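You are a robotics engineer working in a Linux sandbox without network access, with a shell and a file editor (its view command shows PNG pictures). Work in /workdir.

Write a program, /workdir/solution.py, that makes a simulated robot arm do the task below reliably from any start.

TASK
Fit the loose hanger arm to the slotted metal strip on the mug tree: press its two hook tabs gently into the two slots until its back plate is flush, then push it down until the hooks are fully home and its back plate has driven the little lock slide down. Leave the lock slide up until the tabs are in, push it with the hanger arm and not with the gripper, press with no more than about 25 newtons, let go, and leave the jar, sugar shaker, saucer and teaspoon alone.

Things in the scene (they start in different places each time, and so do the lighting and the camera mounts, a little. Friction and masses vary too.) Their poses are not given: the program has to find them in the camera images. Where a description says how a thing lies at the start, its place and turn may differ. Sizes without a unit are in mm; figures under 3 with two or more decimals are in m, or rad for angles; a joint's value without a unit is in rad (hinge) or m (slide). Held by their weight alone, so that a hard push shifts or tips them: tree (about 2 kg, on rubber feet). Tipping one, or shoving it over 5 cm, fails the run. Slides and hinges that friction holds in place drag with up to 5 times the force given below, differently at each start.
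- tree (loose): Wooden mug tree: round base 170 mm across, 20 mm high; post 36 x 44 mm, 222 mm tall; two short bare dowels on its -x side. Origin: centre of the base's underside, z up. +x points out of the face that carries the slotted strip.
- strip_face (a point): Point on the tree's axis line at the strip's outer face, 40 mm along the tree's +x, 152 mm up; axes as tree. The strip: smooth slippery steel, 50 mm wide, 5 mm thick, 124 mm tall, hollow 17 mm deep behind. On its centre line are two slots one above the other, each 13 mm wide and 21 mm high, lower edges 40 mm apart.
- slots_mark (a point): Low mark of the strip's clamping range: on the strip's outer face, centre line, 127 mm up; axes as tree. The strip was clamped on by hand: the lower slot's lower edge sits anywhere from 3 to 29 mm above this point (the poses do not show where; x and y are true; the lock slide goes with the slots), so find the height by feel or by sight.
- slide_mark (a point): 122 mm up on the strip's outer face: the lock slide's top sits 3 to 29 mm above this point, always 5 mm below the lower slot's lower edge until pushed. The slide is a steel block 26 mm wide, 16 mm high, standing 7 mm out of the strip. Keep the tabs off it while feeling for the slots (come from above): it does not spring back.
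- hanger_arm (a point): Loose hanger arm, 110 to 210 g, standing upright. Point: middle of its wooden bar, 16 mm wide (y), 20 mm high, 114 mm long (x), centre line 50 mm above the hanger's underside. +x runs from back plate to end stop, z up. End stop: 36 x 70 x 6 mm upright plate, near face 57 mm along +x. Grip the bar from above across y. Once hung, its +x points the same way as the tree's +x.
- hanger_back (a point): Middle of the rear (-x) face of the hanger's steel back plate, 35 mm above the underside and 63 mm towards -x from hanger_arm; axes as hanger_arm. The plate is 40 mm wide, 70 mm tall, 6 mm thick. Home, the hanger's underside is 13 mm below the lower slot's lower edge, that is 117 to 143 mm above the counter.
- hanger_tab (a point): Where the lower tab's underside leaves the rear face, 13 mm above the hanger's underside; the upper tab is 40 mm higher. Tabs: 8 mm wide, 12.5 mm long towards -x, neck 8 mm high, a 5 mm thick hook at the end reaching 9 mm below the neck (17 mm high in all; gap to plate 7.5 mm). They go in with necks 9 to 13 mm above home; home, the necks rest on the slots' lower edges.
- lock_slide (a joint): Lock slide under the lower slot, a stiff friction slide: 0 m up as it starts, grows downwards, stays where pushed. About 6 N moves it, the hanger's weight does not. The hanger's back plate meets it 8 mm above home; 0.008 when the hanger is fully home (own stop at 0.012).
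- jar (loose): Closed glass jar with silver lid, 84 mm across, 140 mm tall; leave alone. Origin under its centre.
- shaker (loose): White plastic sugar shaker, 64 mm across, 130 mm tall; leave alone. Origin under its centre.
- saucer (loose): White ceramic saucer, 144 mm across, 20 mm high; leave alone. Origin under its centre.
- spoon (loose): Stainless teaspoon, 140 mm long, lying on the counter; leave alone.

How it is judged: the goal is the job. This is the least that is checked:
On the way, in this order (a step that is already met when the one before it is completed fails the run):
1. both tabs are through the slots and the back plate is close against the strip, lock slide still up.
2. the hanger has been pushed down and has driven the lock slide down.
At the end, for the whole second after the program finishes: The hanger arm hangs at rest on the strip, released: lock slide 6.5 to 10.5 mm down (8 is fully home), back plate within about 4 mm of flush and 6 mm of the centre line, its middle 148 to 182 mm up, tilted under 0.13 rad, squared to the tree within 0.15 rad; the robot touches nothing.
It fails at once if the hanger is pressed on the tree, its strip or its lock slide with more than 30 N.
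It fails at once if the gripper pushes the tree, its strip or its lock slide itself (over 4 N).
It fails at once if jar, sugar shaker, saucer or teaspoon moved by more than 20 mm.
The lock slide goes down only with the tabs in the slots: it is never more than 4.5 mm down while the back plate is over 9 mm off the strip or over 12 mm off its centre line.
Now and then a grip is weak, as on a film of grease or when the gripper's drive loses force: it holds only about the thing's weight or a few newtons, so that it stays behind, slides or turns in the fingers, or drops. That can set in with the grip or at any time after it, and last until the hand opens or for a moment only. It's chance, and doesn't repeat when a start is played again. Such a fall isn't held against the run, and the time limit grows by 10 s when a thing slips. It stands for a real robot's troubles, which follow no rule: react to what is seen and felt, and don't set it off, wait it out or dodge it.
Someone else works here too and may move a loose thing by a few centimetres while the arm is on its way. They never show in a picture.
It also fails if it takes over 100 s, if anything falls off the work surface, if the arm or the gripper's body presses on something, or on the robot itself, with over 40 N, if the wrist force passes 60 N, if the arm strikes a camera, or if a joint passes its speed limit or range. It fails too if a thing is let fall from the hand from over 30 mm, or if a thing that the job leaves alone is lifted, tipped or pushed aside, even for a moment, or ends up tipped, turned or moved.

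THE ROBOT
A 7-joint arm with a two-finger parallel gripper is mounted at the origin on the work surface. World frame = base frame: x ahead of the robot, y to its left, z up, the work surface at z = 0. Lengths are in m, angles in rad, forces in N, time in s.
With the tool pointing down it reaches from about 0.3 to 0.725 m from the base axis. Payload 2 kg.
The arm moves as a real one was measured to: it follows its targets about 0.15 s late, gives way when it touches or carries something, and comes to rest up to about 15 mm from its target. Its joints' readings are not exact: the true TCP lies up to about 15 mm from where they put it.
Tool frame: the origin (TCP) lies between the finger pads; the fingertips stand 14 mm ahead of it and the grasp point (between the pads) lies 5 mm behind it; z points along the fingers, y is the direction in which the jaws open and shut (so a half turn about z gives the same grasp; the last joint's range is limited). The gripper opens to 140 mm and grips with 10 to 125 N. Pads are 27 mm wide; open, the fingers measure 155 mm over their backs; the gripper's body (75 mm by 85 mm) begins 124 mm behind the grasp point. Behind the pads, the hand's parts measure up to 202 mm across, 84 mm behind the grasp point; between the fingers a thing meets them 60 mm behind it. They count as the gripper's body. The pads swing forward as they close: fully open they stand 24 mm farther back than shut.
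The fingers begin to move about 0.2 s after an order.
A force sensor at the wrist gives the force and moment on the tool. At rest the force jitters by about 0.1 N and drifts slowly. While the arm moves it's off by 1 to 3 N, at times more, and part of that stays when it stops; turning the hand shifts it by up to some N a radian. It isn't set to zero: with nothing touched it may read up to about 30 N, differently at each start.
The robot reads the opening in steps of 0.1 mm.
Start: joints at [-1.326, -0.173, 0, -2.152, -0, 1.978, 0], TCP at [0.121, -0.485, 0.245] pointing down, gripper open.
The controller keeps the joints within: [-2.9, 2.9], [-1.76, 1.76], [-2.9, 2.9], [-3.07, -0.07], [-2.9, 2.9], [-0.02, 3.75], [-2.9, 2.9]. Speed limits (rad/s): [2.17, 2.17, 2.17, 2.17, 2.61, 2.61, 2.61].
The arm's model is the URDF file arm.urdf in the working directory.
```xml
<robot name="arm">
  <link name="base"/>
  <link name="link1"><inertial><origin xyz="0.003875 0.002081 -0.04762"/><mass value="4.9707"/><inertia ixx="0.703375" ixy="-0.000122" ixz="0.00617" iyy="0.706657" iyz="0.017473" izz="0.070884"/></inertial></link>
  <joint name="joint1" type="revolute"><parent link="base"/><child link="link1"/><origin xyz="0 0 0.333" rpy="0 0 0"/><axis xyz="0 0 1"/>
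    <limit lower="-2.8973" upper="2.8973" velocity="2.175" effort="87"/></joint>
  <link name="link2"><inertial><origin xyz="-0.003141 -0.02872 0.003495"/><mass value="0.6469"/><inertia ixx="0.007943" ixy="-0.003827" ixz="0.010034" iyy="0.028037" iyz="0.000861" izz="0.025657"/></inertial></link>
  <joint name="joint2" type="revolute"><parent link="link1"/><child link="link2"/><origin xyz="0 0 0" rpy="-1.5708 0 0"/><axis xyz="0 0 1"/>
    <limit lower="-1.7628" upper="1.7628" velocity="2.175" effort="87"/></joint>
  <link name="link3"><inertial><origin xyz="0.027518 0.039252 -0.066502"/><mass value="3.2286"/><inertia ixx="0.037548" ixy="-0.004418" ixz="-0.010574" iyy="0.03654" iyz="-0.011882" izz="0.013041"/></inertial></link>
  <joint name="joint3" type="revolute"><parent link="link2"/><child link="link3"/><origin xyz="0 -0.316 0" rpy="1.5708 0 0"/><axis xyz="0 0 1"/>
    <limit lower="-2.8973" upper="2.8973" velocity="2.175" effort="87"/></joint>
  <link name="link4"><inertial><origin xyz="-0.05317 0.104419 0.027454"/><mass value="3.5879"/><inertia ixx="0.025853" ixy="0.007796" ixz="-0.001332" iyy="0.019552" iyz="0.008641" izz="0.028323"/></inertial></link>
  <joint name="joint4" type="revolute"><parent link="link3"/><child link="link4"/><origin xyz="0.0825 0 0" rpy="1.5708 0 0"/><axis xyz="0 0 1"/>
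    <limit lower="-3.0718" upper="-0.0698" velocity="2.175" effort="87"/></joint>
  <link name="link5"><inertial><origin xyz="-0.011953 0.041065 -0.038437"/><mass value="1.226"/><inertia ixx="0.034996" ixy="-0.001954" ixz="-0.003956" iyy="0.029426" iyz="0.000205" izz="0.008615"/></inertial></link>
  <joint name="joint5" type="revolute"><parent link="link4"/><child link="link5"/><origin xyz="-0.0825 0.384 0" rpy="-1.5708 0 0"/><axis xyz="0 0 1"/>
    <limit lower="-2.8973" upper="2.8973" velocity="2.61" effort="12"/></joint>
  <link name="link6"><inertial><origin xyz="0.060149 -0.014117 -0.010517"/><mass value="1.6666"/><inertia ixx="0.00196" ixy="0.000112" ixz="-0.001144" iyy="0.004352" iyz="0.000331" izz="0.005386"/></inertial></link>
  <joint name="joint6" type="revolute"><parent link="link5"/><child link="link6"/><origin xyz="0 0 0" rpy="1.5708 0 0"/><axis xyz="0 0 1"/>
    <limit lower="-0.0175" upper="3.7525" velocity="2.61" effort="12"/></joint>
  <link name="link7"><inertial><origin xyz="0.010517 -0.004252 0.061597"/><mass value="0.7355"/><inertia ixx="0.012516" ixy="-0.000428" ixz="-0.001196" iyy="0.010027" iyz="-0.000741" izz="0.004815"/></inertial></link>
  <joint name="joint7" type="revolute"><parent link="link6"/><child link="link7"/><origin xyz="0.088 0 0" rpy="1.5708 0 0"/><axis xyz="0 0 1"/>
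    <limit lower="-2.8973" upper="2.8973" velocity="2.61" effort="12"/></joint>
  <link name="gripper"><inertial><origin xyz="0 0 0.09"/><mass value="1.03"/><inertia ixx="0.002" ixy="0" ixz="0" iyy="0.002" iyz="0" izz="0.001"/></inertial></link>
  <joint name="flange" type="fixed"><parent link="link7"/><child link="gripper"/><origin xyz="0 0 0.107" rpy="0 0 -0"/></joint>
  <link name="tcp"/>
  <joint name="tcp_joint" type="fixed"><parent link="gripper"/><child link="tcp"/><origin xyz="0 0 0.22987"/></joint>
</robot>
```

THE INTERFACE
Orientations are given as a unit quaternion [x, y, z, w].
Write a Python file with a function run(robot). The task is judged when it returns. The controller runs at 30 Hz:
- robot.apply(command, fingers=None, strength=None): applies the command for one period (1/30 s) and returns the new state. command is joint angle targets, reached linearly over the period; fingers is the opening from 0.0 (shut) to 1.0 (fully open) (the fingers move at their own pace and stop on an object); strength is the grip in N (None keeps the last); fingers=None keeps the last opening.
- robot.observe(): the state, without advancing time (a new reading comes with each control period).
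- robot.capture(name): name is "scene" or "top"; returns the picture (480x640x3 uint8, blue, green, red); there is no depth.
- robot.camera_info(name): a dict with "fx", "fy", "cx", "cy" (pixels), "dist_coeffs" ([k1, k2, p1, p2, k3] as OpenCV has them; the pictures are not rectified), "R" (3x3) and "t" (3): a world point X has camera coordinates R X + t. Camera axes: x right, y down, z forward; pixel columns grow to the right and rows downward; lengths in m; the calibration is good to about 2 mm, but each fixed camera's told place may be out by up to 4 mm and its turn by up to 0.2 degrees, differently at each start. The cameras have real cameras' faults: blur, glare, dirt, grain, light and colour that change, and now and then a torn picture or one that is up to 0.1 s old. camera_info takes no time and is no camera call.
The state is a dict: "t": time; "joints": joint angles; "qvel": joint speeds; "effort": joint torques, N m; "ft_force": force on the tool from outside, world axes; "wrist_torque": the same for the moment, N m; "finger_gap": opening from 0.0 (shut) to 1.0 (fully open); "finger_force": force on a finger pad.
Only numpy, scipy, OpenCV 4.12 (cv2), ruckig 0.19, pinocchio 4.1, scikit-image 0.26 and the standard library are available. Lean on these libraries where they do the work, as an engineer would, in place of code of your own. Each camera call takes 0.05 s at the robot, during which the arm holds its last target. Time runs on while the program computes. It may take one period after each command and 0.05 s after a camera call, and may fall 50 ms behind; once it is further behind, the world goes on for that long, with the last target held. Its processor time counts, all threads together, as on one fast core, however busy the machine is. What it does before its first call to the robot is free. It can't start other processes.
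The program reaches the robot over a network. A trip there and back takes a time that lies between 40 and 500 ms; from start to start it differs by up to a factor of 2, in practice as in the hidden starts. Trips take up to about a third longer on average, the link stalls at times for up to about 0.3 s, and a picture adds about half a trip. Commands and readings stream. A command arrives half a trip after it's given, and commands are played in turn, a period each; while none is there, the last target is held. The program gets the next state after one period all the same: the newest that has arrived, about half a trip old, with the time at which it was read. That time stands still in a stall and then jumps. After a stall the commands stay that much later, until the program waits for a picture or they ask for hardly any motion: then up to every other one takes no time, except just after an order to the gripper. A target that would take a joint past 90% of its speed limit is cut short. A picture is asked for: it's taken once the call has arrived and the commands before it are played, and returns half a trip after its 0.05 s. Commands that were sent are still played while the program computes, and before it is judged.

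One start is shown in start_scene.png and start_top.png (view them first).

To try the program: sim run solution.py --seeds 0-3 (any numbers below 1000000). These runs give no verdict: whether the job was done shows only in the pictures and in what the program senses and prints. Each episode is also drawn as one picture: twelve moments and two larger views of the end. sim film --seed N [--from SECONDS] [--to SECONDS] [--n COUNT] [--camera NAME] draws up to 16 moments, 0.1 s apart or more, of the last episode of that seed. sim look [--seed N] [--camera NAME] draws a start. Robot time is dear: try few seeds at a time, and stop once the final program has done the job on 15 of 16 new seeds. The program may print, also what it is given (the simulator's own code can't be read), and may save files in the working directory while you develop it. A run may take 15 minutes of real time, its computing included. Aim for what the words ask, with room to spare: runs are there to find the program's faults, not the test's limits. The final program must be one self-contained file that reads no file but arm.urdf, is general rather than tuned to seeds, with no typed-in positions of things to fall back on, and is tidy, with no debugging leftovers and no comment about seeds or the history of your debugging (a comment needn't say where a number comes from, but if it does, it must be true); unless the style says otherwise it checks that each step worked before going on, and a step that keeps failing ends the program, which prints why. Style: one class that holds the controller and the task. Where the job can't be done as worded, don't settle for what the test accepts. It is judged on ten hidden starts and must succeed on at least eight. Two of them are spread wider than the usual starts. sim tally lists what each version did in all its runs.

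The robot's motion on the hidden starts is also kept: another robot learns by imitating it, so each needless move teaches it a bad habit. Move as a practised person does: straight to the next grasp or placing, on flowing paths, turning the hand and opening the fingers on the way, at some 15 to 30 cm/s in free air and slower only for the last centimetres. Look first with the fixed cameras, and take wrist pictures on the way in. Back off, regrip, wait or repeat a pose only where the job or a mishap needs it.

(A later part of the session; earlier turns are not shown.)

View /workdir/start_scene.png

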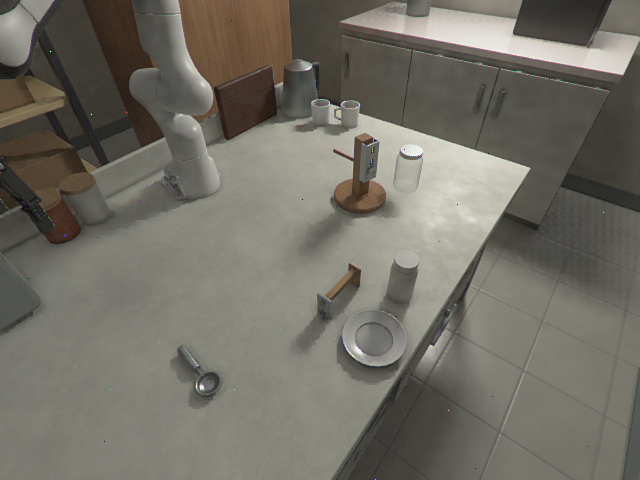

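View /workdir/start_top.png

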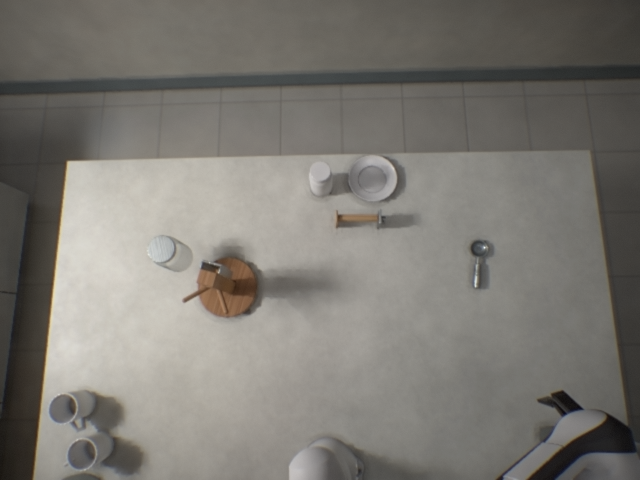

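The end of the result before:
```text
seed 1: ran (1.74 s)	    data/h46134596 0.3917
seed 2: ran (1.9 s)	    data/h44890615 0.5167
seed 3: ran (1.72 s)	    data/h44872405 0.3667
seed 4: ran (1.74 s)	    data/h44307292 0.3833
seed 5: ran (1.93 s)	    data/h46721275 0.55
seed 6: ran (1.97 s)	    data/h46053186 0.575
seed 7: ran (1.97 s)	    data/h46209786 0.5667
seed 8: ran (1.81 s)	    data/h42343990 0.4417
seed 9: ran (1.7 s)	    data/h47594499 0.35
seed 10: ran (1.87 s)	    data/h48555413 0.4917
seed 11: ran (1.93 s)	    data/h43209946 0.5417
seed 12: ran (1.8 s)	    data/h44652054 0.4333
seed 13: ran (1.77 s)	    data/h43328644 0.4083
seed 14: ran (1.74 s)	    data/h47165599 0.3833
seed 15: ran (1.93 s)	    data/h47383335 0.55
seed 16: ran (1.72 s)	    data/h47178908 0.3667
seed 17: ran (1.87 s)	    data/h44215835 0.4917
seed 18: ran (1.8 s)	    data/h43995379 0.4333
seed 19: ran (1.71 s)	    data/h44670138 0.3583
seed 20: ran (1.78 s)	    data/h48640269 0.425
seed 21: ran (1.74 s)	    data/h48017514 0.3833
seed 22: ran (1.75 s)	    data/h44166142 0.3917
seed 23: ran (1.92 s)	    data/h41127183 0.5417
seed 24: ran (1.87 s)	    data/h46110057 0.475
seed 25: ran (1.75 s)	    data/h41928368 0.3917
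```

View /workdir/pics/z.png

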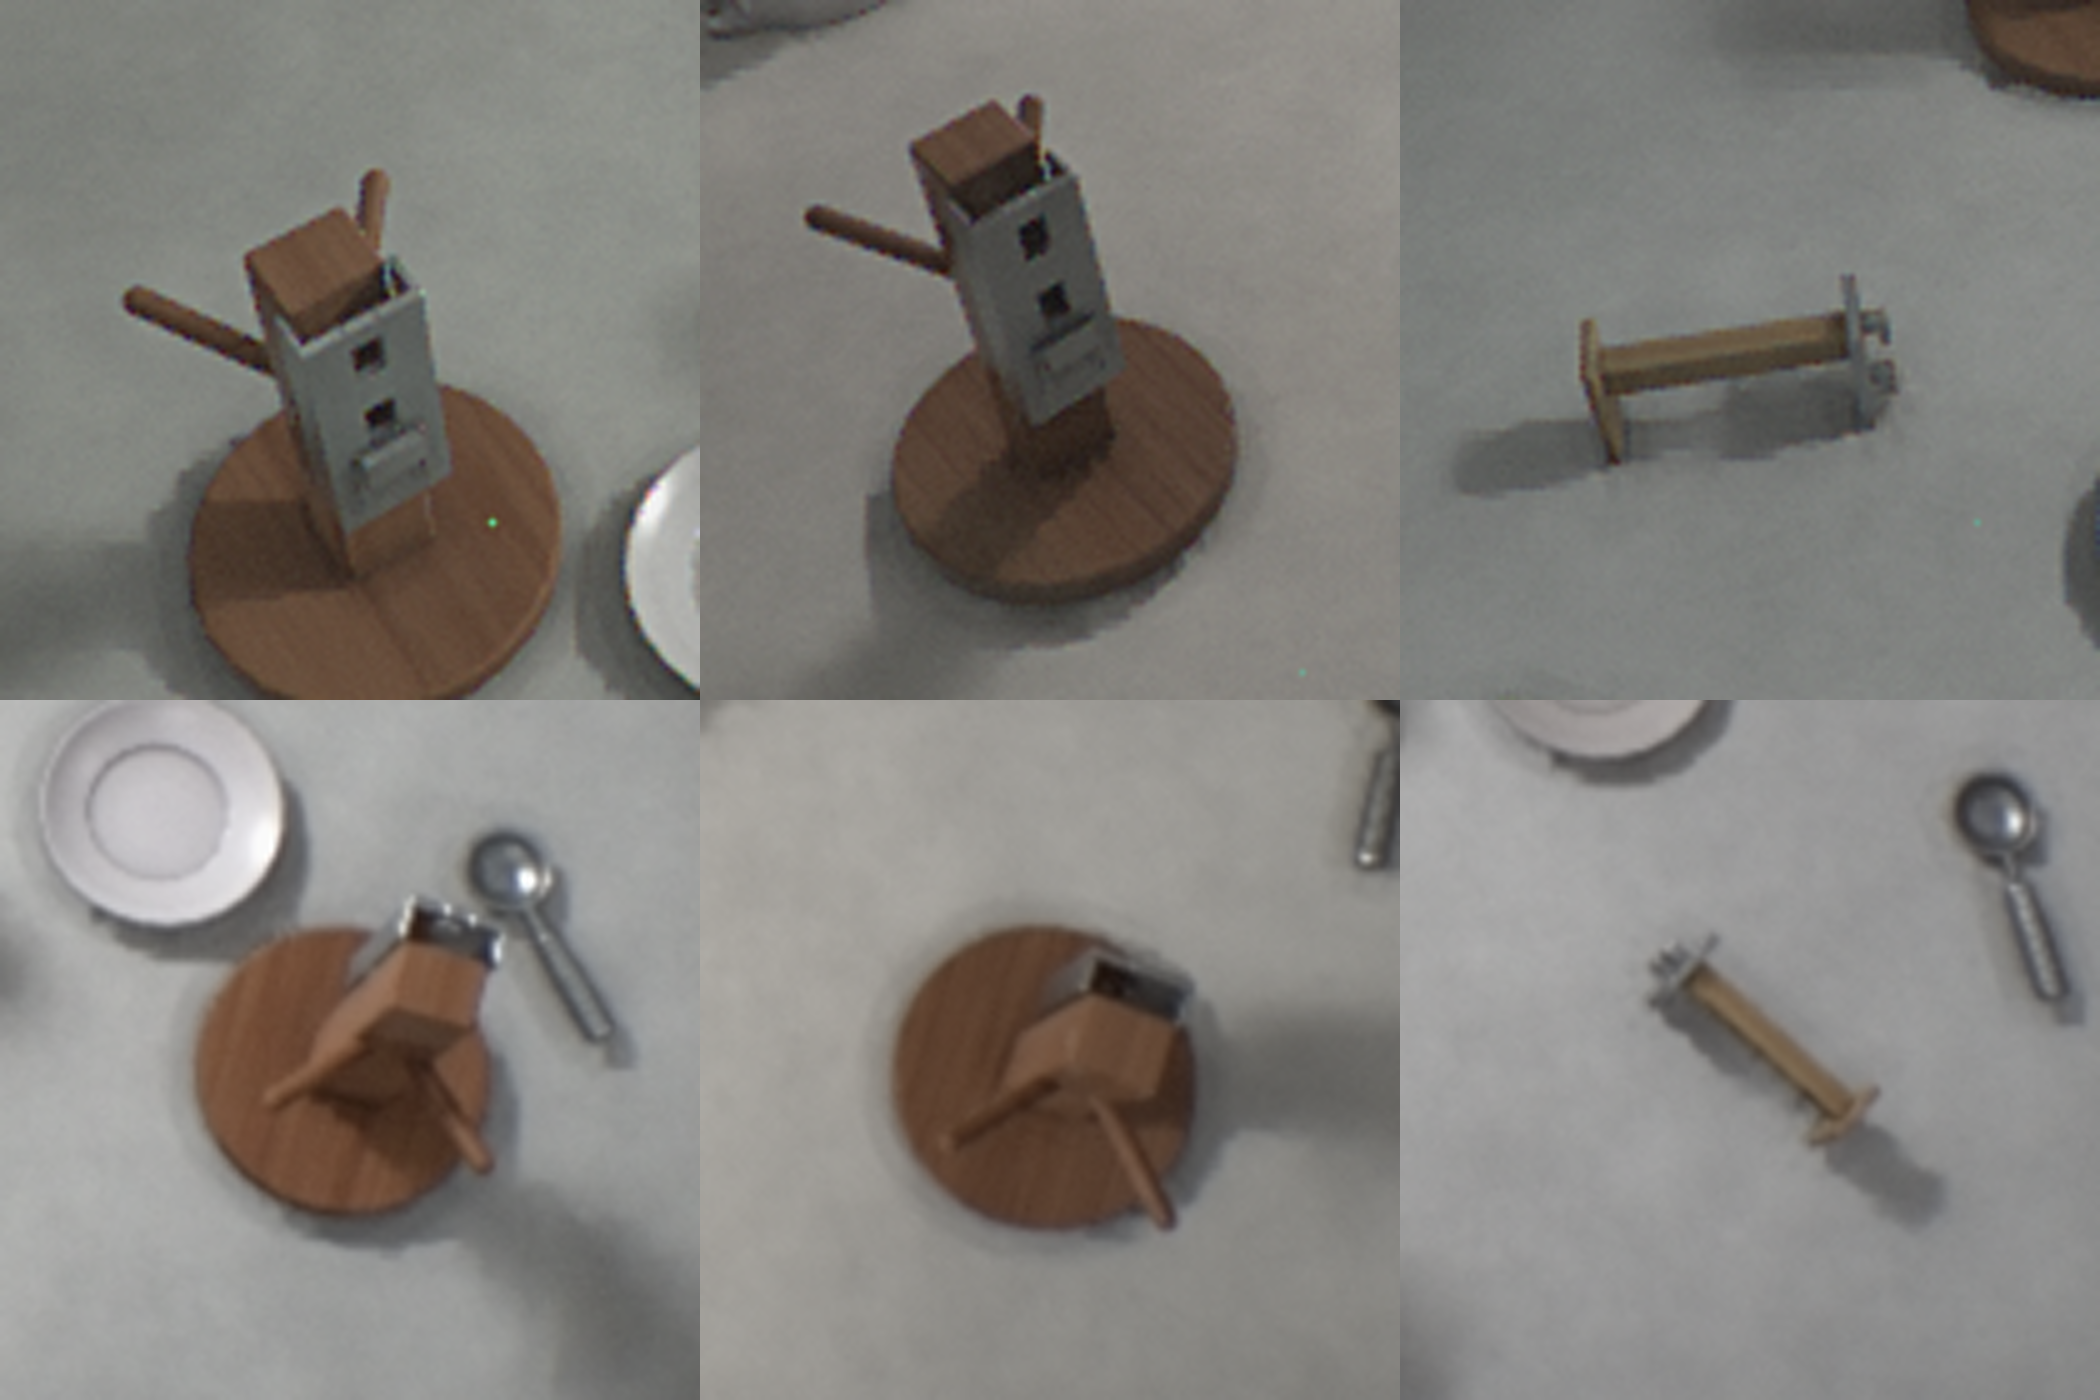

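```bash
cd /workdir; cat > dev/vis.py <<'EOF'
import numpy as np, cv2, json
from scipy.spatial.transform import Rotation
cv2.setNumThreads(1)
MM=1e-3
def load(s):
    info=json.load(open('/workdir/data/g%03d_info.json'%s))
    cams={c:camera(info[c]) for c in('scene','top')}
    return cams,{c:cv2.imread('/workdir/data/g%03d_%s0.png'%(s,c)) for c in cams}
def camera(info):
    cam={k:np.asarray(v,float) for k,v in info.items()}
    cam['eye']=-cam['R'].T@cam['t']
    return cam
def project(cam,P):
    c=P@cam['R'].T+cam['t']
    x,y=c[...,0]/c[...,2],c[...,1]/c[...,2]
    k1,k2,p1,p2,k3=cam['dist_coeffs']; r=x*x+y*y
    g=1+r*(k1+r*(k2+r*k3))
    return np.stack([cam['fx']*(x*g+2*p1*x*y+p2*(r+2*x*x))+cam['cx'],cam['fy']*(y*g+p1*(r+2*y*y)+2*p2*x*y)+cam['cy']],-1)
def rz(a):
    c,s=np.cos(a),np.sin(a); return np.array([[c,-s,0],[s,c,0],[0,0,1.]])
def wood_map(im):
    f=cv2.GaussianBlur(im.astype(np.float32),(0,0),0.8)+8
    red=np.log(f[...,2]/f[...,0])
    small=cv2.resize(np.clip(red*100+128,0,255).astype(np.uint8),None,fx=.25,fy=.25,interpolation=cv2.INTER_AREA)
    base=(cv2.resize(cv2.medianBlur(small,41).astype(np.float32),red.shape[::-1])-128)/100
    return red-base
if __name__=='__main__':
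    rows=[]
    for s in (0,9,11,18,22,21):
        cams,ims=load(s)
        rows.append(np.vstack([np.clip(wood_map(ims[c])*300+40,0,255).astype(np.uint8)[100:400,130:490] for c in cams]))
    cv2.imwrite('/workdir/pics/z.png',np.hstack(rows))
EOF
python3 dev/vis.py
```

View /workdir/pics/z.png

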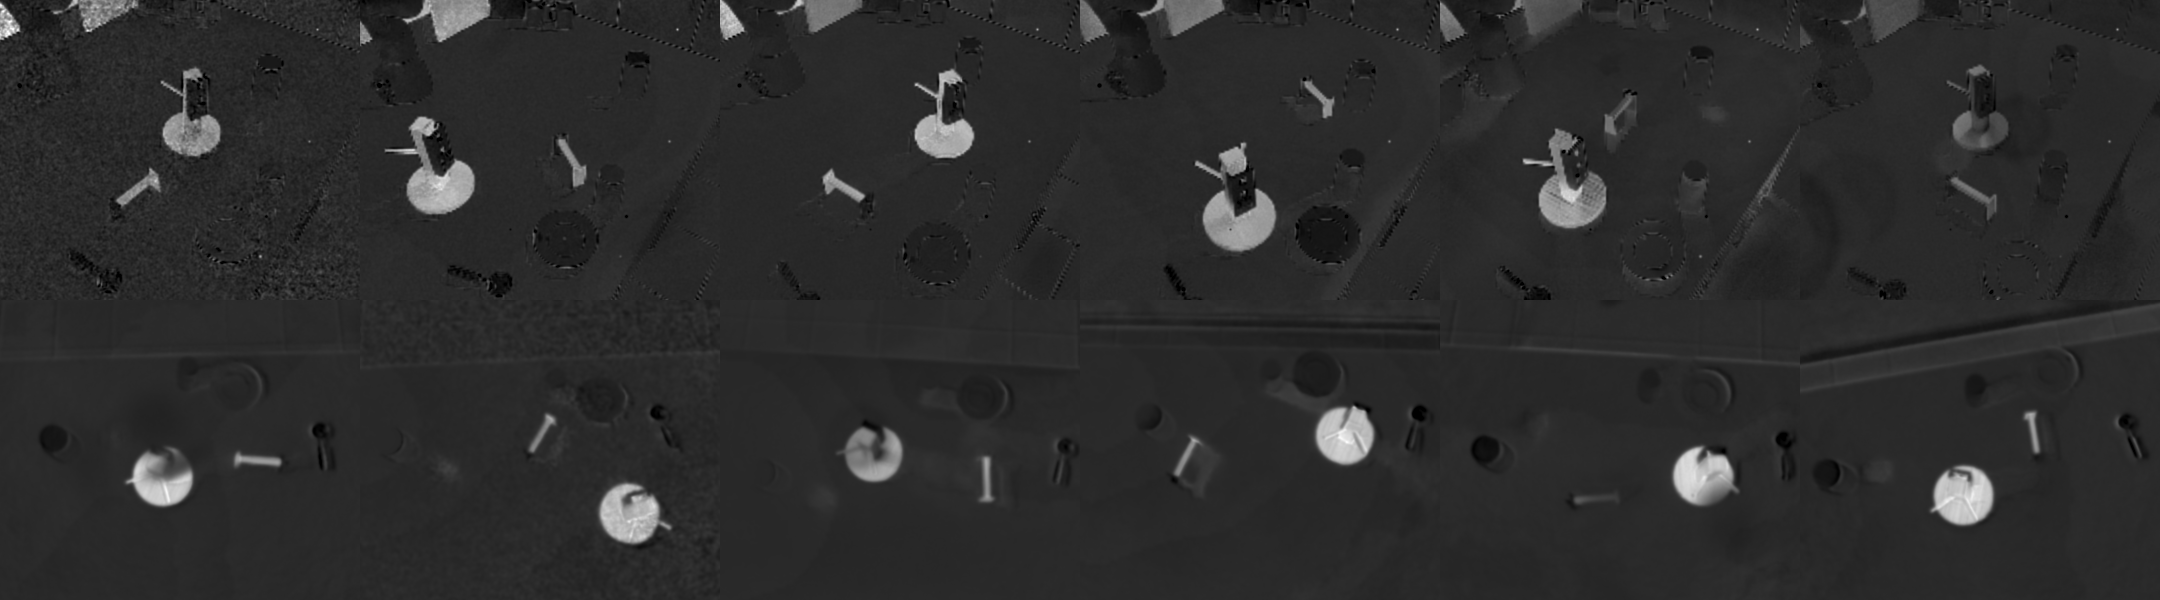

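```bash
cd /workdir; cat > dev/vis.py <<'EOF'
import numpy as np, cv2, json, time
from scipy.spatial.transform import Rotation
cv2.setNumThreads(1)
MM=1e-3
def load(s):
    info=json.load(open('/workdir/data/g%03d_info.json'%s))
    return [make_view(info[c],cv2.imread('/workdir/data/g%03d_%s0.png'%(s,c))) for c in('scene','top')]
def make_view(info,image):
    view={k:np.asarray(v,float) for k,v in info.items()}
    view['eye']=-view['R'].T@view['t']
    view['image']=image
    f=cv2.GaussianBlur(image.astype(np.float32),(0,0),0.7)+8
    red=np.log(f[...,2]/f[...,0])
    small=cv2.resize(np.clip(red*200+128,0,255).astype(np.uint8),None,fx=.25,fy=.25,interpolation=cv2.INTER_AREA)
    view['wood']=red-(cv2.resize(cv2.medianBlur(small,41).astype(np.float32),red.shape[::-1])-128)/200
    return view
def project(cam,P):
    c=P@cam['R'].T+cam['t']
    x,y=c[...,0]/c[...,2],c[...,1]/c[...,2]
    k1,k2,p1,p2,k3=cam['dist_coeffs']; r=x*x+y*y
    g=1+r*(k1+r*(k2+r*k3))
    return np.stack([cam['fx']*(x*g+2*p1*x*y+p2*(r+2*x*x))+cam['cx'],cam['fy']*(y*g+p1*(r+2*y*y)+2*p2*x*y)+cam['cy']],-1)
def rz(a):
    c,s=np.cos(a),np.sin(a); return np.array([[c,-s,0],[s,c,0],[0,0,1.]])
def pose(R,p):
    T=np.eye(4); T[:3,:3]=R; T[:3,3]=p; return T
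# ---- shapes: a face is (quad, shade name, drawing key)
def box(name,x,y,z,key=None):
    corners=np.array([[a,b,c] for a in x for b in y for c in z],float)
    key=corners.mean(0) if key is None else key
    sides=((0,1,3,2),(4,6,7,5),(0,4,5,1),(2,3,7,6),(0,2,6,4),(1,5,7,3))
    return [(corners[list(s)],f'{name} {i}',key) for i,s in enumerate(sides)]
def rod(name,a,b,radius,n,key,shades=1):
    a,b=np.array(a,float),np.array(b,float)
    w=(b-a)/np.linalg.norm(b-a); u=np.cross([0.,1,0] if abs(w[2])>.9 else [0,0,1.],w); u/=np.linalg.norm(u); v=np.cross(w,u)
    t=np.arange(n+1)*2*np.pi/n
    ring=radius*(np.outer(np.cos(t),u)+np.outer(np.sin(t),v))
    faces=[(np.array([a+ring[i],a+ring[i+1],b+ring[i+1],b+ring[i]]),f'{name} side {i*shades//n}',key) for i in range(n)]
    return faces+[(np.array([b,b+ring[i],b+ring[i+1],b+ring[i+2]]),f'{name} end',key) for i in range(0,n,2)]
def solid(faces):
    quads=np.array([f[0] for f in faces])*MM
    names=sorted({f[1] for f in faces})
    return dict(quads=quads,normals=np.cross(quads[:,2]-quads[:,0],quads[:,3]-quads[:,1]),keys=np.array([f[2] for f in faces],float)*MM,
                shade=np.array([names.index(f[1]) for f in faces]),names=names)
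def hanger_shape():
    f=box('wood bar',(-57,57),(-8,8),(-10,10))+box('wood stop',(57,63),(-18,18),(-50,20))+box('steel plate',(-63,-57),(-20,20),(-50,20))
    for z in(-37,3):
        f+=box('steel tab',(-70.5,-63),(-4,4),(z,z+8))+box('steel tab',(-75.5,-70.5),(-4,4),(z-9,z+8))
    return solid(f)
G=dict(top=76,bot=-48,dow=[-18,-14,150,-75,-65,175,-18,14,150,-75,65,175],r=6,wall=3,post=242)
def trunk_shape(g=G):
    d=g['dow']
    f=rod('wood base',(0,0,0),(0,0,20),85,40,(1e5,0,0),8)+box('wood post',(-18,18),(-22,22),(20,g['post']))
    f+=rod('wood dowel a',d[0:3],d[3:6],g['r'],8,(-40,-30,0),4)+rod('wood dowel b',d[6:9],d[9:12],g['r'],8,(-40,30,0),4)
    return solid(f)
def strip_shape(g=G):
    """origin: on the face, at the lower slot's lower edge"""
    z=(g['bot'],g['top']); w=g['wall']
    f=[(np.array([[-5,-9,-2],[-5,9,-2],[-5,9,63],[-5,-9,63.]]),'dark',(-6,0,0))]
    for y in((-25,-25+w),(25-w,25)):
        f+=[(q,'inner' if n.endswith('3' if y[0]<0 else '2') else n,k) for q,n,k in box('steel',(-22,-5),y,z)]
    for y in((-25,-6.5),(6.5,25)):
        f+=box('steel',(-5,0),y,z)
    for zz in((z[0],0),(21,40),(61,z[1])):
        f+=box('steel',(-5,0),(-6.5,6.5),zz)
    return solid(f+box('steel slide',(0,7),(-13,13),(-21,-5)))
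SS=4
def draw(view,bodies,roi):
    """label picture; bodies are drawn in the order given"""
    x0,y0,x1,y1=roi
    canvas=np.zeros(((y1-y0)*SS,(x1-x0)*SS),np.uint8)
    first=1
    for shape,T in bodies:
        eye=(view['eye']-T[:3,3])@T[:3,:3]
        seen=np.flatnonzero(np.einsum('ij,ij->i',eye-shape['quads'][:,0],shape['normals'])>0)
        seen=seen[np.lexsort(-np.abs(shape['keys'][seen]-eye).T[::-1])]
        px=project(view,shape['quads'][seen]@T[:3,:3].T+T[:3,3])
        px=np.round(((px-(x0,y0)+.5)*SS-.5)*16).astype(np.int32)
        for quad,label in zip(px,(shape['shade'][seen]+first).tolist()):
            cv2.fillConvexPoly(canvas,quad,label,cv2.LINE_8,4)
        first+=len(shape['names'])
    return canvas
def window(view,bodies,margin):
    px=np.vstack([project(view,s['quads'].reshape(-1,3)@T[:3,:3].T+T[:3,3]) for s,T in bodies])
    size=view['image'].shape[1::-1]
    lo=np.clip(px.min(0)-margin,0,np.subtract(size,8)).astype(int); hi=np.clip(px.max(0)+margin,lo+8,size).astype(int)
    return (*lo.tolist(),*hi.tolist())
def band(a,fine,wide):
    a=cv2.GaussianBlur(a,(0,0),fine) if fine else a
    return a-cv2.GaussianBlur(a,(0,0),wide)
PSF=0.7
def fit(views,scene,p,spread,step,blurs,target=None,debug=None):
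    """scene(p, view) -> bodies."""
    p0=np.array(p,float); p=p0.copy(); spread=np.asarray(spread,float); step=np.asarray(step,float); n=len(p)
    rois=[window(v,(target or scene)(p,v),9) for v in views]
    for blur in blurs:
        H=np.diag(spread**-2.); g=(p0-p)*spread**-2.; quality=[]
        wide=2.5+1.5*blur; soft=np.hypot(blur,PSF)
        for view,roi in zip(views,rois):
            x0,y0,x1,y1=roi; h,w=y1-y0,x1-x0
            im=view['image'][y0:y1,x0:x1].astype(np.float32)
            obs=band(np.dstack([im.mean(2),1.5*(im[...,2]-im[...,0])]),blur,wide).reshape(-1,2)
            bodies=scene(p,view)
            labels=draw(view,bodies,roi)
            names=['']+[nm for s,_ in bodies for nm in s['names']]
            K=len(names)
            cell=(np.arange(h*SS)//SS*w)[:,None]+np.arange(w*SS)//SS
            cover=np.bincount((cell*K+labels).ravel(),minlength=h*w*K).reshape(h,w,K).astype(np.float32)/SS**2
            hidden=cover[...,[nm.startswith('hide') for nm in names]].sum(2)
            used=1+np.flatnonzero(cover.sum((0,1))[1:]>0)
            near=cv2.dilate((cover[...,0]<1).astype(np.uint8),np.ones((3,3),np.uint8),iterations=int(2+blur))>0
            near=(near&(cv2.dilate(hidden,np.ones((3,3)))==0)).ravel()
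            A=band(np.ascontiguousarray(cover[...,used]),soft,wide).reshape(h*w,-1)[near].astype(float); y=obs[near].astype(float)
            wt=np.ones(len(y))
            for _ in range(3):
                Aw=A*wt[:,None]; inv=np.linalg.inv(Aw.T@A+0.01*np.eye(len(used)))
                colour=inv@(Aw.T@y); r=y-A@colour
                e=(r*r).sum(1); scale=np.median(e)+0.5
                wt=1/(1+e/(6*scale))
            table=np.zeros((256,1,2),np.float32); table[used,0]=colour
            def picture(q):
                lab=draw(view,scene(q,view),roi)
                return cv2.resize(np.take(table[:,0],lab,0),(w,h),interpolation=cv2.INTER_AREA)
            J=np.stack([band(picture(p+d)-picture(p-d),soft,wide).reshape(-1,2)[near]/(2*d.sum()) for d in np.diag(step)],-1)
            Aw=A*wt[:,None]
            J=J-(A@(inv@(Aw.T@J.reshape(len(y),-1)))).reshape(J.shape)
            Jw=(J*wt[:,None,None]).reshape(-1,n)/(scale*10)
            H+=Jw.T@J.reshape(-1,n); g+=Jw.T@r.ravel()
            quality.append(1-e.sum()/(y*y).sum())
            if debug is not None:
                R=np.zeros((h*w,2)); R[near]=r; debug.append((roi,R.reshape(h,w,2)))
        p=p+np.clip(np.linalg.solve(H,g),-4*step*(1+blur),4*step*(1+blur))
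    return p,np.linalg.inv(H),quality
# ---- coarse
CELL=0.004
GRID=np.stack(np.meshgrid(np.arange(0.15,0.9,CELL),np.arange(-0.55,0.55,CELL),indexing='ij'),-1)
def sample(view,picture,P):
    px=project(view,P).astype(np.float32)
    return cv2.remap(picture,px[...,0],px[...,1],cv2.INTER_LINEAR)
def plane(view,picture,z):
    return sample(view,picture,np.dstack([GRID,np.full(GRID.shape[:2],z)]))
def wood_match(view,bodies,roi):
    names=['']+[nm for s,_ in bodies for nm in s['names']]
    x0,y0,x1,y1=roi
    model=np.array([nm.startswith('wood') for nm in names],np.float32)[draw(view,bodies,roi)]
    model=cv2.GaussianBlur(cv2.resize(model,(x1-x0,y1-y0),interpolation=cv2.INTER_AREA),(0,0),1)
    m=6
    score=cv2.matchTemplate(view['wood'][y0:y1,x0:x1],model[m:-m,m:-m],cv2.TM_CCOEFF_NORMED)
    return score.max(),np.subtract(np.unravel_index(score.argmax(),score.shape),m)[::-1]
def shifted(view,point,pixels):
    J=np.stack([project(view,point+d)-project(view,point) for d in np.eye(3)[:2]*MM],1)/MM
    return point[:2]+np.linalg.solve(J,pixels)
HANGER=hanger_shape(); TRUNK=trunk_shape(); STRIP=strip_shape()
def tree_bodies(t,view,TRUNK=TRUNK,STRIP=STRIP):
    T=pose(rz(t[2]),(t[0],t[1],0)); S=T@pose(np.eye(3),(.04,0,t[3]))
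    b=[(TRUNK,T),(STRIP,S)]
    return b
def hanger_bodies(h,view): return [(HANGER,pose(rz(h[2]),(h[0],h[1],.05)))]
def find_tree(views):
    u=np.arange(-28,29)*CELL; r=np.hypot(u[:,None],u)
    k=(r<.08)/np.sum(r<.08)-((r>.092)&(r<.112))/np.sum((r>.092)&(r<.112))
    score=np.prod([np.maximum(cv2.filter2D(plane(v,v['wood'],.02),-1,k),0) for v in views],0)
    xy=GRID[np.unravel_index(score.argmax(),score.shape)]
    yaws=np.arange(-np.pi,np.pi,np.pi/16)
    rois=[window(v,tree_bodies([*xy,0,.143],v)+tree_bodies([*xy,np.pi,.143],v),12) for v in views]
    m=[[wood_match(v,tree_bodies([*xy,a,.143],v),roi) for v,roi in zip(views,rois)] for a in yaws]
    i=np.argmax([sum(s for s,_ in row) for row in m])
    return [np.array([*shifted(v,np.array([*xy,.05]),d),yaws[i],.143]) for v,(_,d) in zip(views,m[i])],[s for s,_ in m[i]]
def find_hanger(views,trees):
    u=np.arange(-18,19)*CELL; planes=[]
    for v,t in zip(views,trees):
        b=tree_bodies(t,v); x0,y0,x1,y1=roi=window(v,b,4)
        free=np.ones_like(v['wood']); free[y0:y1,x0:x1]=draw(v,b,roi)[::SS,::SS]==0
        v['wood']=v['wood']*cv2.erode(free,np.ones((5,5)))
        planes.append(plane(v,v['wood'],.055))
    best=(0,)
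    for a in np.arange(0,np.pi,np.pi/18):
        along=np.abs(u[:,None]*np.cos(a)+u*np.sin(a)); across=np.abs(u*np.cos(a)-u[:,None]*np.sin(a))
        core=(along<.056)&(across<.008); ring=((along<.045)&(across>.018)&(across<.032))
        k=core/core.sum()-ring/ring.sum()
        s=[cv2.dilate(np.maximum(cv2.filter2D(pl,-1,k),0),np.ones((3,3))) for pl in planes]
        score=(s[0]+.02)*(s[1]+.005)
        i=np.unravel_index(score.argmax(),score.shape)
        if score[i]>best[0]: best=(score[i],GRID[i],a)
    _,xy,a=best
    yaws=[a+d+f for f in(0,np.pi) for d in(-.1,0,.1)]
    rois=[window(v,hanger_bodies([*xy,a],v)+hanger_bodies([*xy,a+np.pi],v),14) for v in views]
    m=[[wood_match(v,hanger_bodies([*xy,a],v),roi) for v,roi in zip(views,rois)] for a in yaws]
    tot=[sum(s for s,_ in row) for row in m]
    i=np.argmax(tot)
    return [np.array([*shifted(v,np.array([*xy,.05]),d),yaws[i]]) for v,(_,d) in zip(views,m[i])],[s for s,_ in m[i]]+[abs(max(tot[:3])-max(tot[3:]))]
def overlay(view,bodies,roi=None,z=5,size=None):
    global SS
    roi=roi or window(view,bodies,8)
    if size:
        cx,cy=(roi[0]+roi[2])//2,(roi[1]+roi[3])//2; cx=int(np.clip(cx,size//2,640-size//2)); cy=int(np.clip(cy,size//2,480-size//2)); roi=(cx-size//2,cy-size//2,cx+size//2,cy+size//2)
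    old=SS; SS=z; lab=draw(view,bodies,roi); SS=old
    x0,y0,x1,y1=roi
    im=cv2.resize(view['image'][y0:y1,x0:x1],None,fx=z,fy=z,interpolation=cv2.INTER_CUBIC)
    im=np.clip(im*(150/np.median(im)),0,255).astype(np.uint8)
    e=(lab!=np.roll(lab,1,0))|(lab!=np.roll(lab,1,1)); im[e]=im[e]//2+np.array([0,127,0],np.uint8)
    return im
EOF
cat > dev/t1.py <<'EOF'
import sys; sys.path.insert(0,'/workdir/dev')
from vis import *
np.set_printoptions(precision=4,suppress=True,linewidth=200)
out=[];res={}
for s in range(26):
    views=load(s); t0=time.process_time()
    trees,sc=find_tree(views); t1=time.process_time()
    hs,hsc=find_hanger(views,trees); t2=time.process_time()
    T=[fit([v],tree_bodies,t,[.01,.01,.3,.015],[.001,.001,.02,.0015],[2,2,1,1,0,0]) for v,t in zip(views,trees)]; t3=time.process_time()
    Hh=[fit([v],hanger_bodies,t,[.01,.01,.3],[.001,.001,.02],[1,1,.5,0,0]) for v,t in zip(views,hs)]; t4=time.process_time()
    print(s,np.array(sc).round(2),np.array(hsc).round(2),T[0][0],T[1][0]-T[0][0],Hh[0][0],Hh[1][0]-Hh[0][0],np.round([x[2][0] for x in T+Hh],2),np.diff([t0,t1,t2,t3,t4]).round(2))
    res[s]=[x[0].tolist() for x in T+Hh]
    if s in(1,7,12,14): out.append(np.vstack([overlay(v,tree_bodies(t[0],v),size=124,z=4) for v,t in zip(views,T)]+[overlay(views[0],hanger_bodies(Hh[0][0],0),size=62,z=8)]))
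cv2.imwrite('/workdir/pics/z.png',np.hstack(out)); json.dump(res,open('/workdir/dev/res.json','w'))
EOF
OMP_NUM_THREADS=1 python3 dev/t1.py
```

View /workdir/pics/z.png

```text
0 [0.87 0.86] [0.92 0.98 0.25] [ 0.5057  0.0733 -0.4764  0.1531] [ 0.0052 -0.0018  0.0339  0.0014] [ 0.535  -0.1963  1.4496] [0.0073 0.0015 0.015 ] [0.33 0.48 0.49 0.68] [0.15 0.17 0.22 0.06]
1 [0.9  0.95] [0.93 0.96 0.14] [ 0.5493 -0.1482  0.407   0.1306] [-0.0092  0.0117  0.003   0.0077] [0.5637 0.0888 0.5237] [-0.009   0.0075  0.0078] [0.3  0.51 0.51 0.64] [0.15 0.17 0.28 0.05]
2 [0.9  0.95] [0.96 0.97 0.39] [ 0.5213  0.096  -0.4139  0.1476] [0.0013 0.0013 0.0486 0.0045] [ 0.6419 -0.1228  1.837 ] [ 0.0046 -0.0018  0.0338] [0.33 0.48 0.6  0.63] [0.14 0.17 0.22 0.05]
3 [0.85 0.95] [0.89 0.94 0.35] [ 0.5279 -0.1202  0.039   0.14  ] [-0.0041 -0.0002  0.0293 -0.0002] [0.4306 0.1303 2.498 ] [-0.0014  0.0023 -0.0023] [0.24 0.44 0.57 0.66] [0.15 0.17 0.25 0.05]
4 [0.89 0.93] [0.91 0.96 0.21] [ 0.4595  0.2443 -0.4264  0.1439] [-0.0012 -0.0044  0.0294  0.0108] [ 0.5851 -0.0854  0.3802] [-0.0002 -0.0036 -0.0049] [0.39 0.54 0.51 0.69] [0.14 0.17 0.22 0.05]
5 [0.86 0.94] [0.83 0.93 0.12] [ 0.5478 -0.2091 -0.1987  0.1552] [-0.0047  0.0032 -0.0018 -0.0082] [0.4439 0.2458 3.4907] [-0.0012 -0.0011 -0.0307] [0.23 0.34 0.53 0.47] [0.16 0.17 0.27 0.05]
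6 [0.83 0.95] [0.91 0.96 0.39] [ 0.4892  0.1306 -0.0991  0.1346] [-0.0055  0.0003 -0.0153 -0.0051] [ 0.5316 -0.1762  2.2106] [-0.0011 -0.0062  0.0015] [0.26 0.5  0.48 0.54] [0.14 0.17 0.21 0.05]
7 [0.89 0.94] [0.89 0.97 0.32] [ 0.4358 -0.2145 -0.2687  0.1445] [-0.0018 -0.0015  0.0159 -0.0038] [0.583  0.0915 5.6848] [-0.0003 -0.0025  0.0407] [0.29 0.48 0.58 0.7 ] [0.16 0.17 0.27 0.05]
8 [0.87 0.94] [0.95 0.96 0.34] [0.4868 0.2314 0.3193 0.14  ] [-0.0092  0.0065 -0.0565  0.0097] [ 0.5371 -0.2845  5.1444] [-0.0082  0.0008 -0.0168] [0.36 0.38 0.49 0.58] [0.14 0.17 0.21 0.06]
9 [0.89 0.95] [0.94 0.96 0.4 ] [ 0.3958 -0.2158  0.2559  0.1387] [ 0.0051  0.0008 -0.0071  0.0004] [0.6211 0.0286 5.7367] [ 0.0081 -0.0016 -0.0151] [0.28 0.5  0.58 0.69] [0.16 0.17 0.27 0.05]
10 [0.88 0.95] [0.92 0.97 0.13] [ 0.4488  0.0712 -0.3463  0.154 ] [-0.0038 -0.0023  0.046  -0.0009] [ 0.5131 -0.1674  0.6494] [-0.0025 -0.0025 -0.0207] [0.36 0.5  0.49 0.68] [0.14 0.18 0.22 0.05]
11 [0.91 0.89] [0.95 0.96 0.26] [ 0.5699  0.1186 -0.4268  0.1436] [-0.0047  0.0025 -0.0069  0.0107] [ 0.5112 -0.2045  3.1948] [-0.0041  0.0021  0.002 ] [0.3  0.52 0.58 0.68] [0.15 0.17 0.22 0.06]
12 [0.9  0.92] [0.94 0.96 0.23] [ 0.5916 -0.2779 -0.2861  0.1495] [-0.0061  0.0049 -0.0055 -0.0092] [0.58   0.2199 4.1243] [-0.0054  0.0068 -0.0118] [0.31 0.31 0.46 0.53] [0.17 0.17 0.28 0.05]
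13 [0.89 0.95] [0.93 0.96 0.24] [ 0.4762 -0.2326 -0.2222  0.1538] [0.0016 0.0018 0.0136 0.0031] [ 0.579   0.1995 -0.0946] [0.0046 0.002  0.0041] [0.34 0.39 0.55 0.65] [0.16 0.18 0.28 0.05]
14 [0.87 0.93] [0.89 0.93 0.45] [ 0.6011 -0.1973  0.3158  0.1451] [-0.0052  0.0042  0.0138  0.0029] [0.6246 0.2609 1.989 ] [ 0.001  -0.0014  0.0053] [0.24 0.44 0.54 0.64] [0.17 0.18 0.3  0.05]
15 [0.88 0.95] [0.93 0.97 0.1 ] [ 0.4502  0.0987 -0.4488  0.1538] [-0.0045  0.0028  0.043   0.0047] [ 0.4877 -0.2437  3.9761] [-0.0022  0.004   0.0005] [0.34 0.58 0.5  0.64] [0.15 0.18 0.2  0.04]
16 [0.88 0.94] [0.9  0.95 0.23] [ 0.5665 -0.1355 -0.1566  0.1498] [-0.0092 -0.0032  0.0208  0.0014] [0.6776 0.212  0.5112] [-0.0088 -0.0073  0.017 ] [0.28 0.43 0.53 0.63] [0.16 0.18 0.26 0.05]
17 [0.8  0.94] [0.93 0.97 0.44] [ 0.6264  0.1241 -0.1284  0.1303] [-0.0092  0.0075 -0.0123  0.0123] [ 0.52   -0.1279  5.6467] [-0.0068  0.0071  0.0062] [0.23 0.37 0.6  0.67] [0.16 0.18 0.24 0.05]
18 [0.9  0.93] [0.92 0.93 0.4 ] [ 0.6145 -0.2018 -0.4112  0.1375] [-0.0085  0.0043  0.0393 -0.0084] [0.5301 0.2543 5.8565] [-0.0044 -0.0002  0.0171] [0.29 0.46 0.53 0.67] [0.17 0.15 0.25 0.05]
19 [0.88 0.94] [0.93 0.95 0.45] [ 0.4831 -0.1011 -0.424   0.1561] [0.003  0.0026 0.0211 0.0071] [0.4507 0.1114 1.9382] [ 0.0035 -0.0007  0.021 ] [0.33 0.47 0.57 0.55] [0.16 0.18 0.25 0.05]
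20 [0.89 0.95] [0.92 0.95 0.26] [ 0.5359 -0.1592 -0.0057  0.1419] [-0.0055  0.0018  0.0297  0.0023] [0.5111 0.1048 1.1257] [-0.002   0.001   0.0181] [0.31 0.52 0.52 0.5 ] [0.16 0.19 0.27 0.05]
21 [0.73 0.95] [0.9  0.95 0.25] [ 0.4815  0.0802 -0.4102  0.1477] [ 0.0031  0.003   0.046  -0.0035] [ 0.6083 -0.142  -0.03  ] [ 0.0045  0.002  -0.0044] [0.35 0.52 0.58 0.76] [0.15 0.17 0.22 0.06]
22 [0.86 0.9 ] [0.81 0.86 0.3 ] [ 0.5207 -0.1927  0.1167  0.145 ] [-0.0032 -0.001   0.0279  0.0057] [0.4315 0.1032 4.8611] [ 0.0012 -0.0038 -0.0044] [0.32 0.4  0.49 0.48] [0.16 0.18 0.28 0.05]
23 [0.87 0.94] [0.92 0.96 0.47] [ 0.5062  0.0886 -0.3817  0.1417] [-0.0025 -0.0024  0.0312 -0.0012] [ 0.6583 -0.1121  2.0573] [-0.0012 -0.0045  0.0072] [0.32 0.53 0.57 0.62] [0.15 0.18 0.23 0.06]
24 [0.86 0.94] [0.92 0.97 0.3 ] [ 0.5667 -0.2027 -0.0161  0.1509] [-0.0088  0.0092  0.0257 -0.001 ] [0.4983 0.0078 3.1747] [-0.0046  0.0082 -0.0156] [0.28 0.48 0.58 0.75] [0.17 0.19 0.29 0.04]
25 [0.88 0.94] [0.95 0.97 0.31] [ 0.5465  0.0667 -0.1347  0.1337] [-0.0089  0.006   0.0085  0.0187] [ 0.5331 -0.2383  5.003 ] [-0.0042  0.0049  0.0041] [0.28 0.33 0.49 0.72] [0.14 0.15 0.18 0.05]
```

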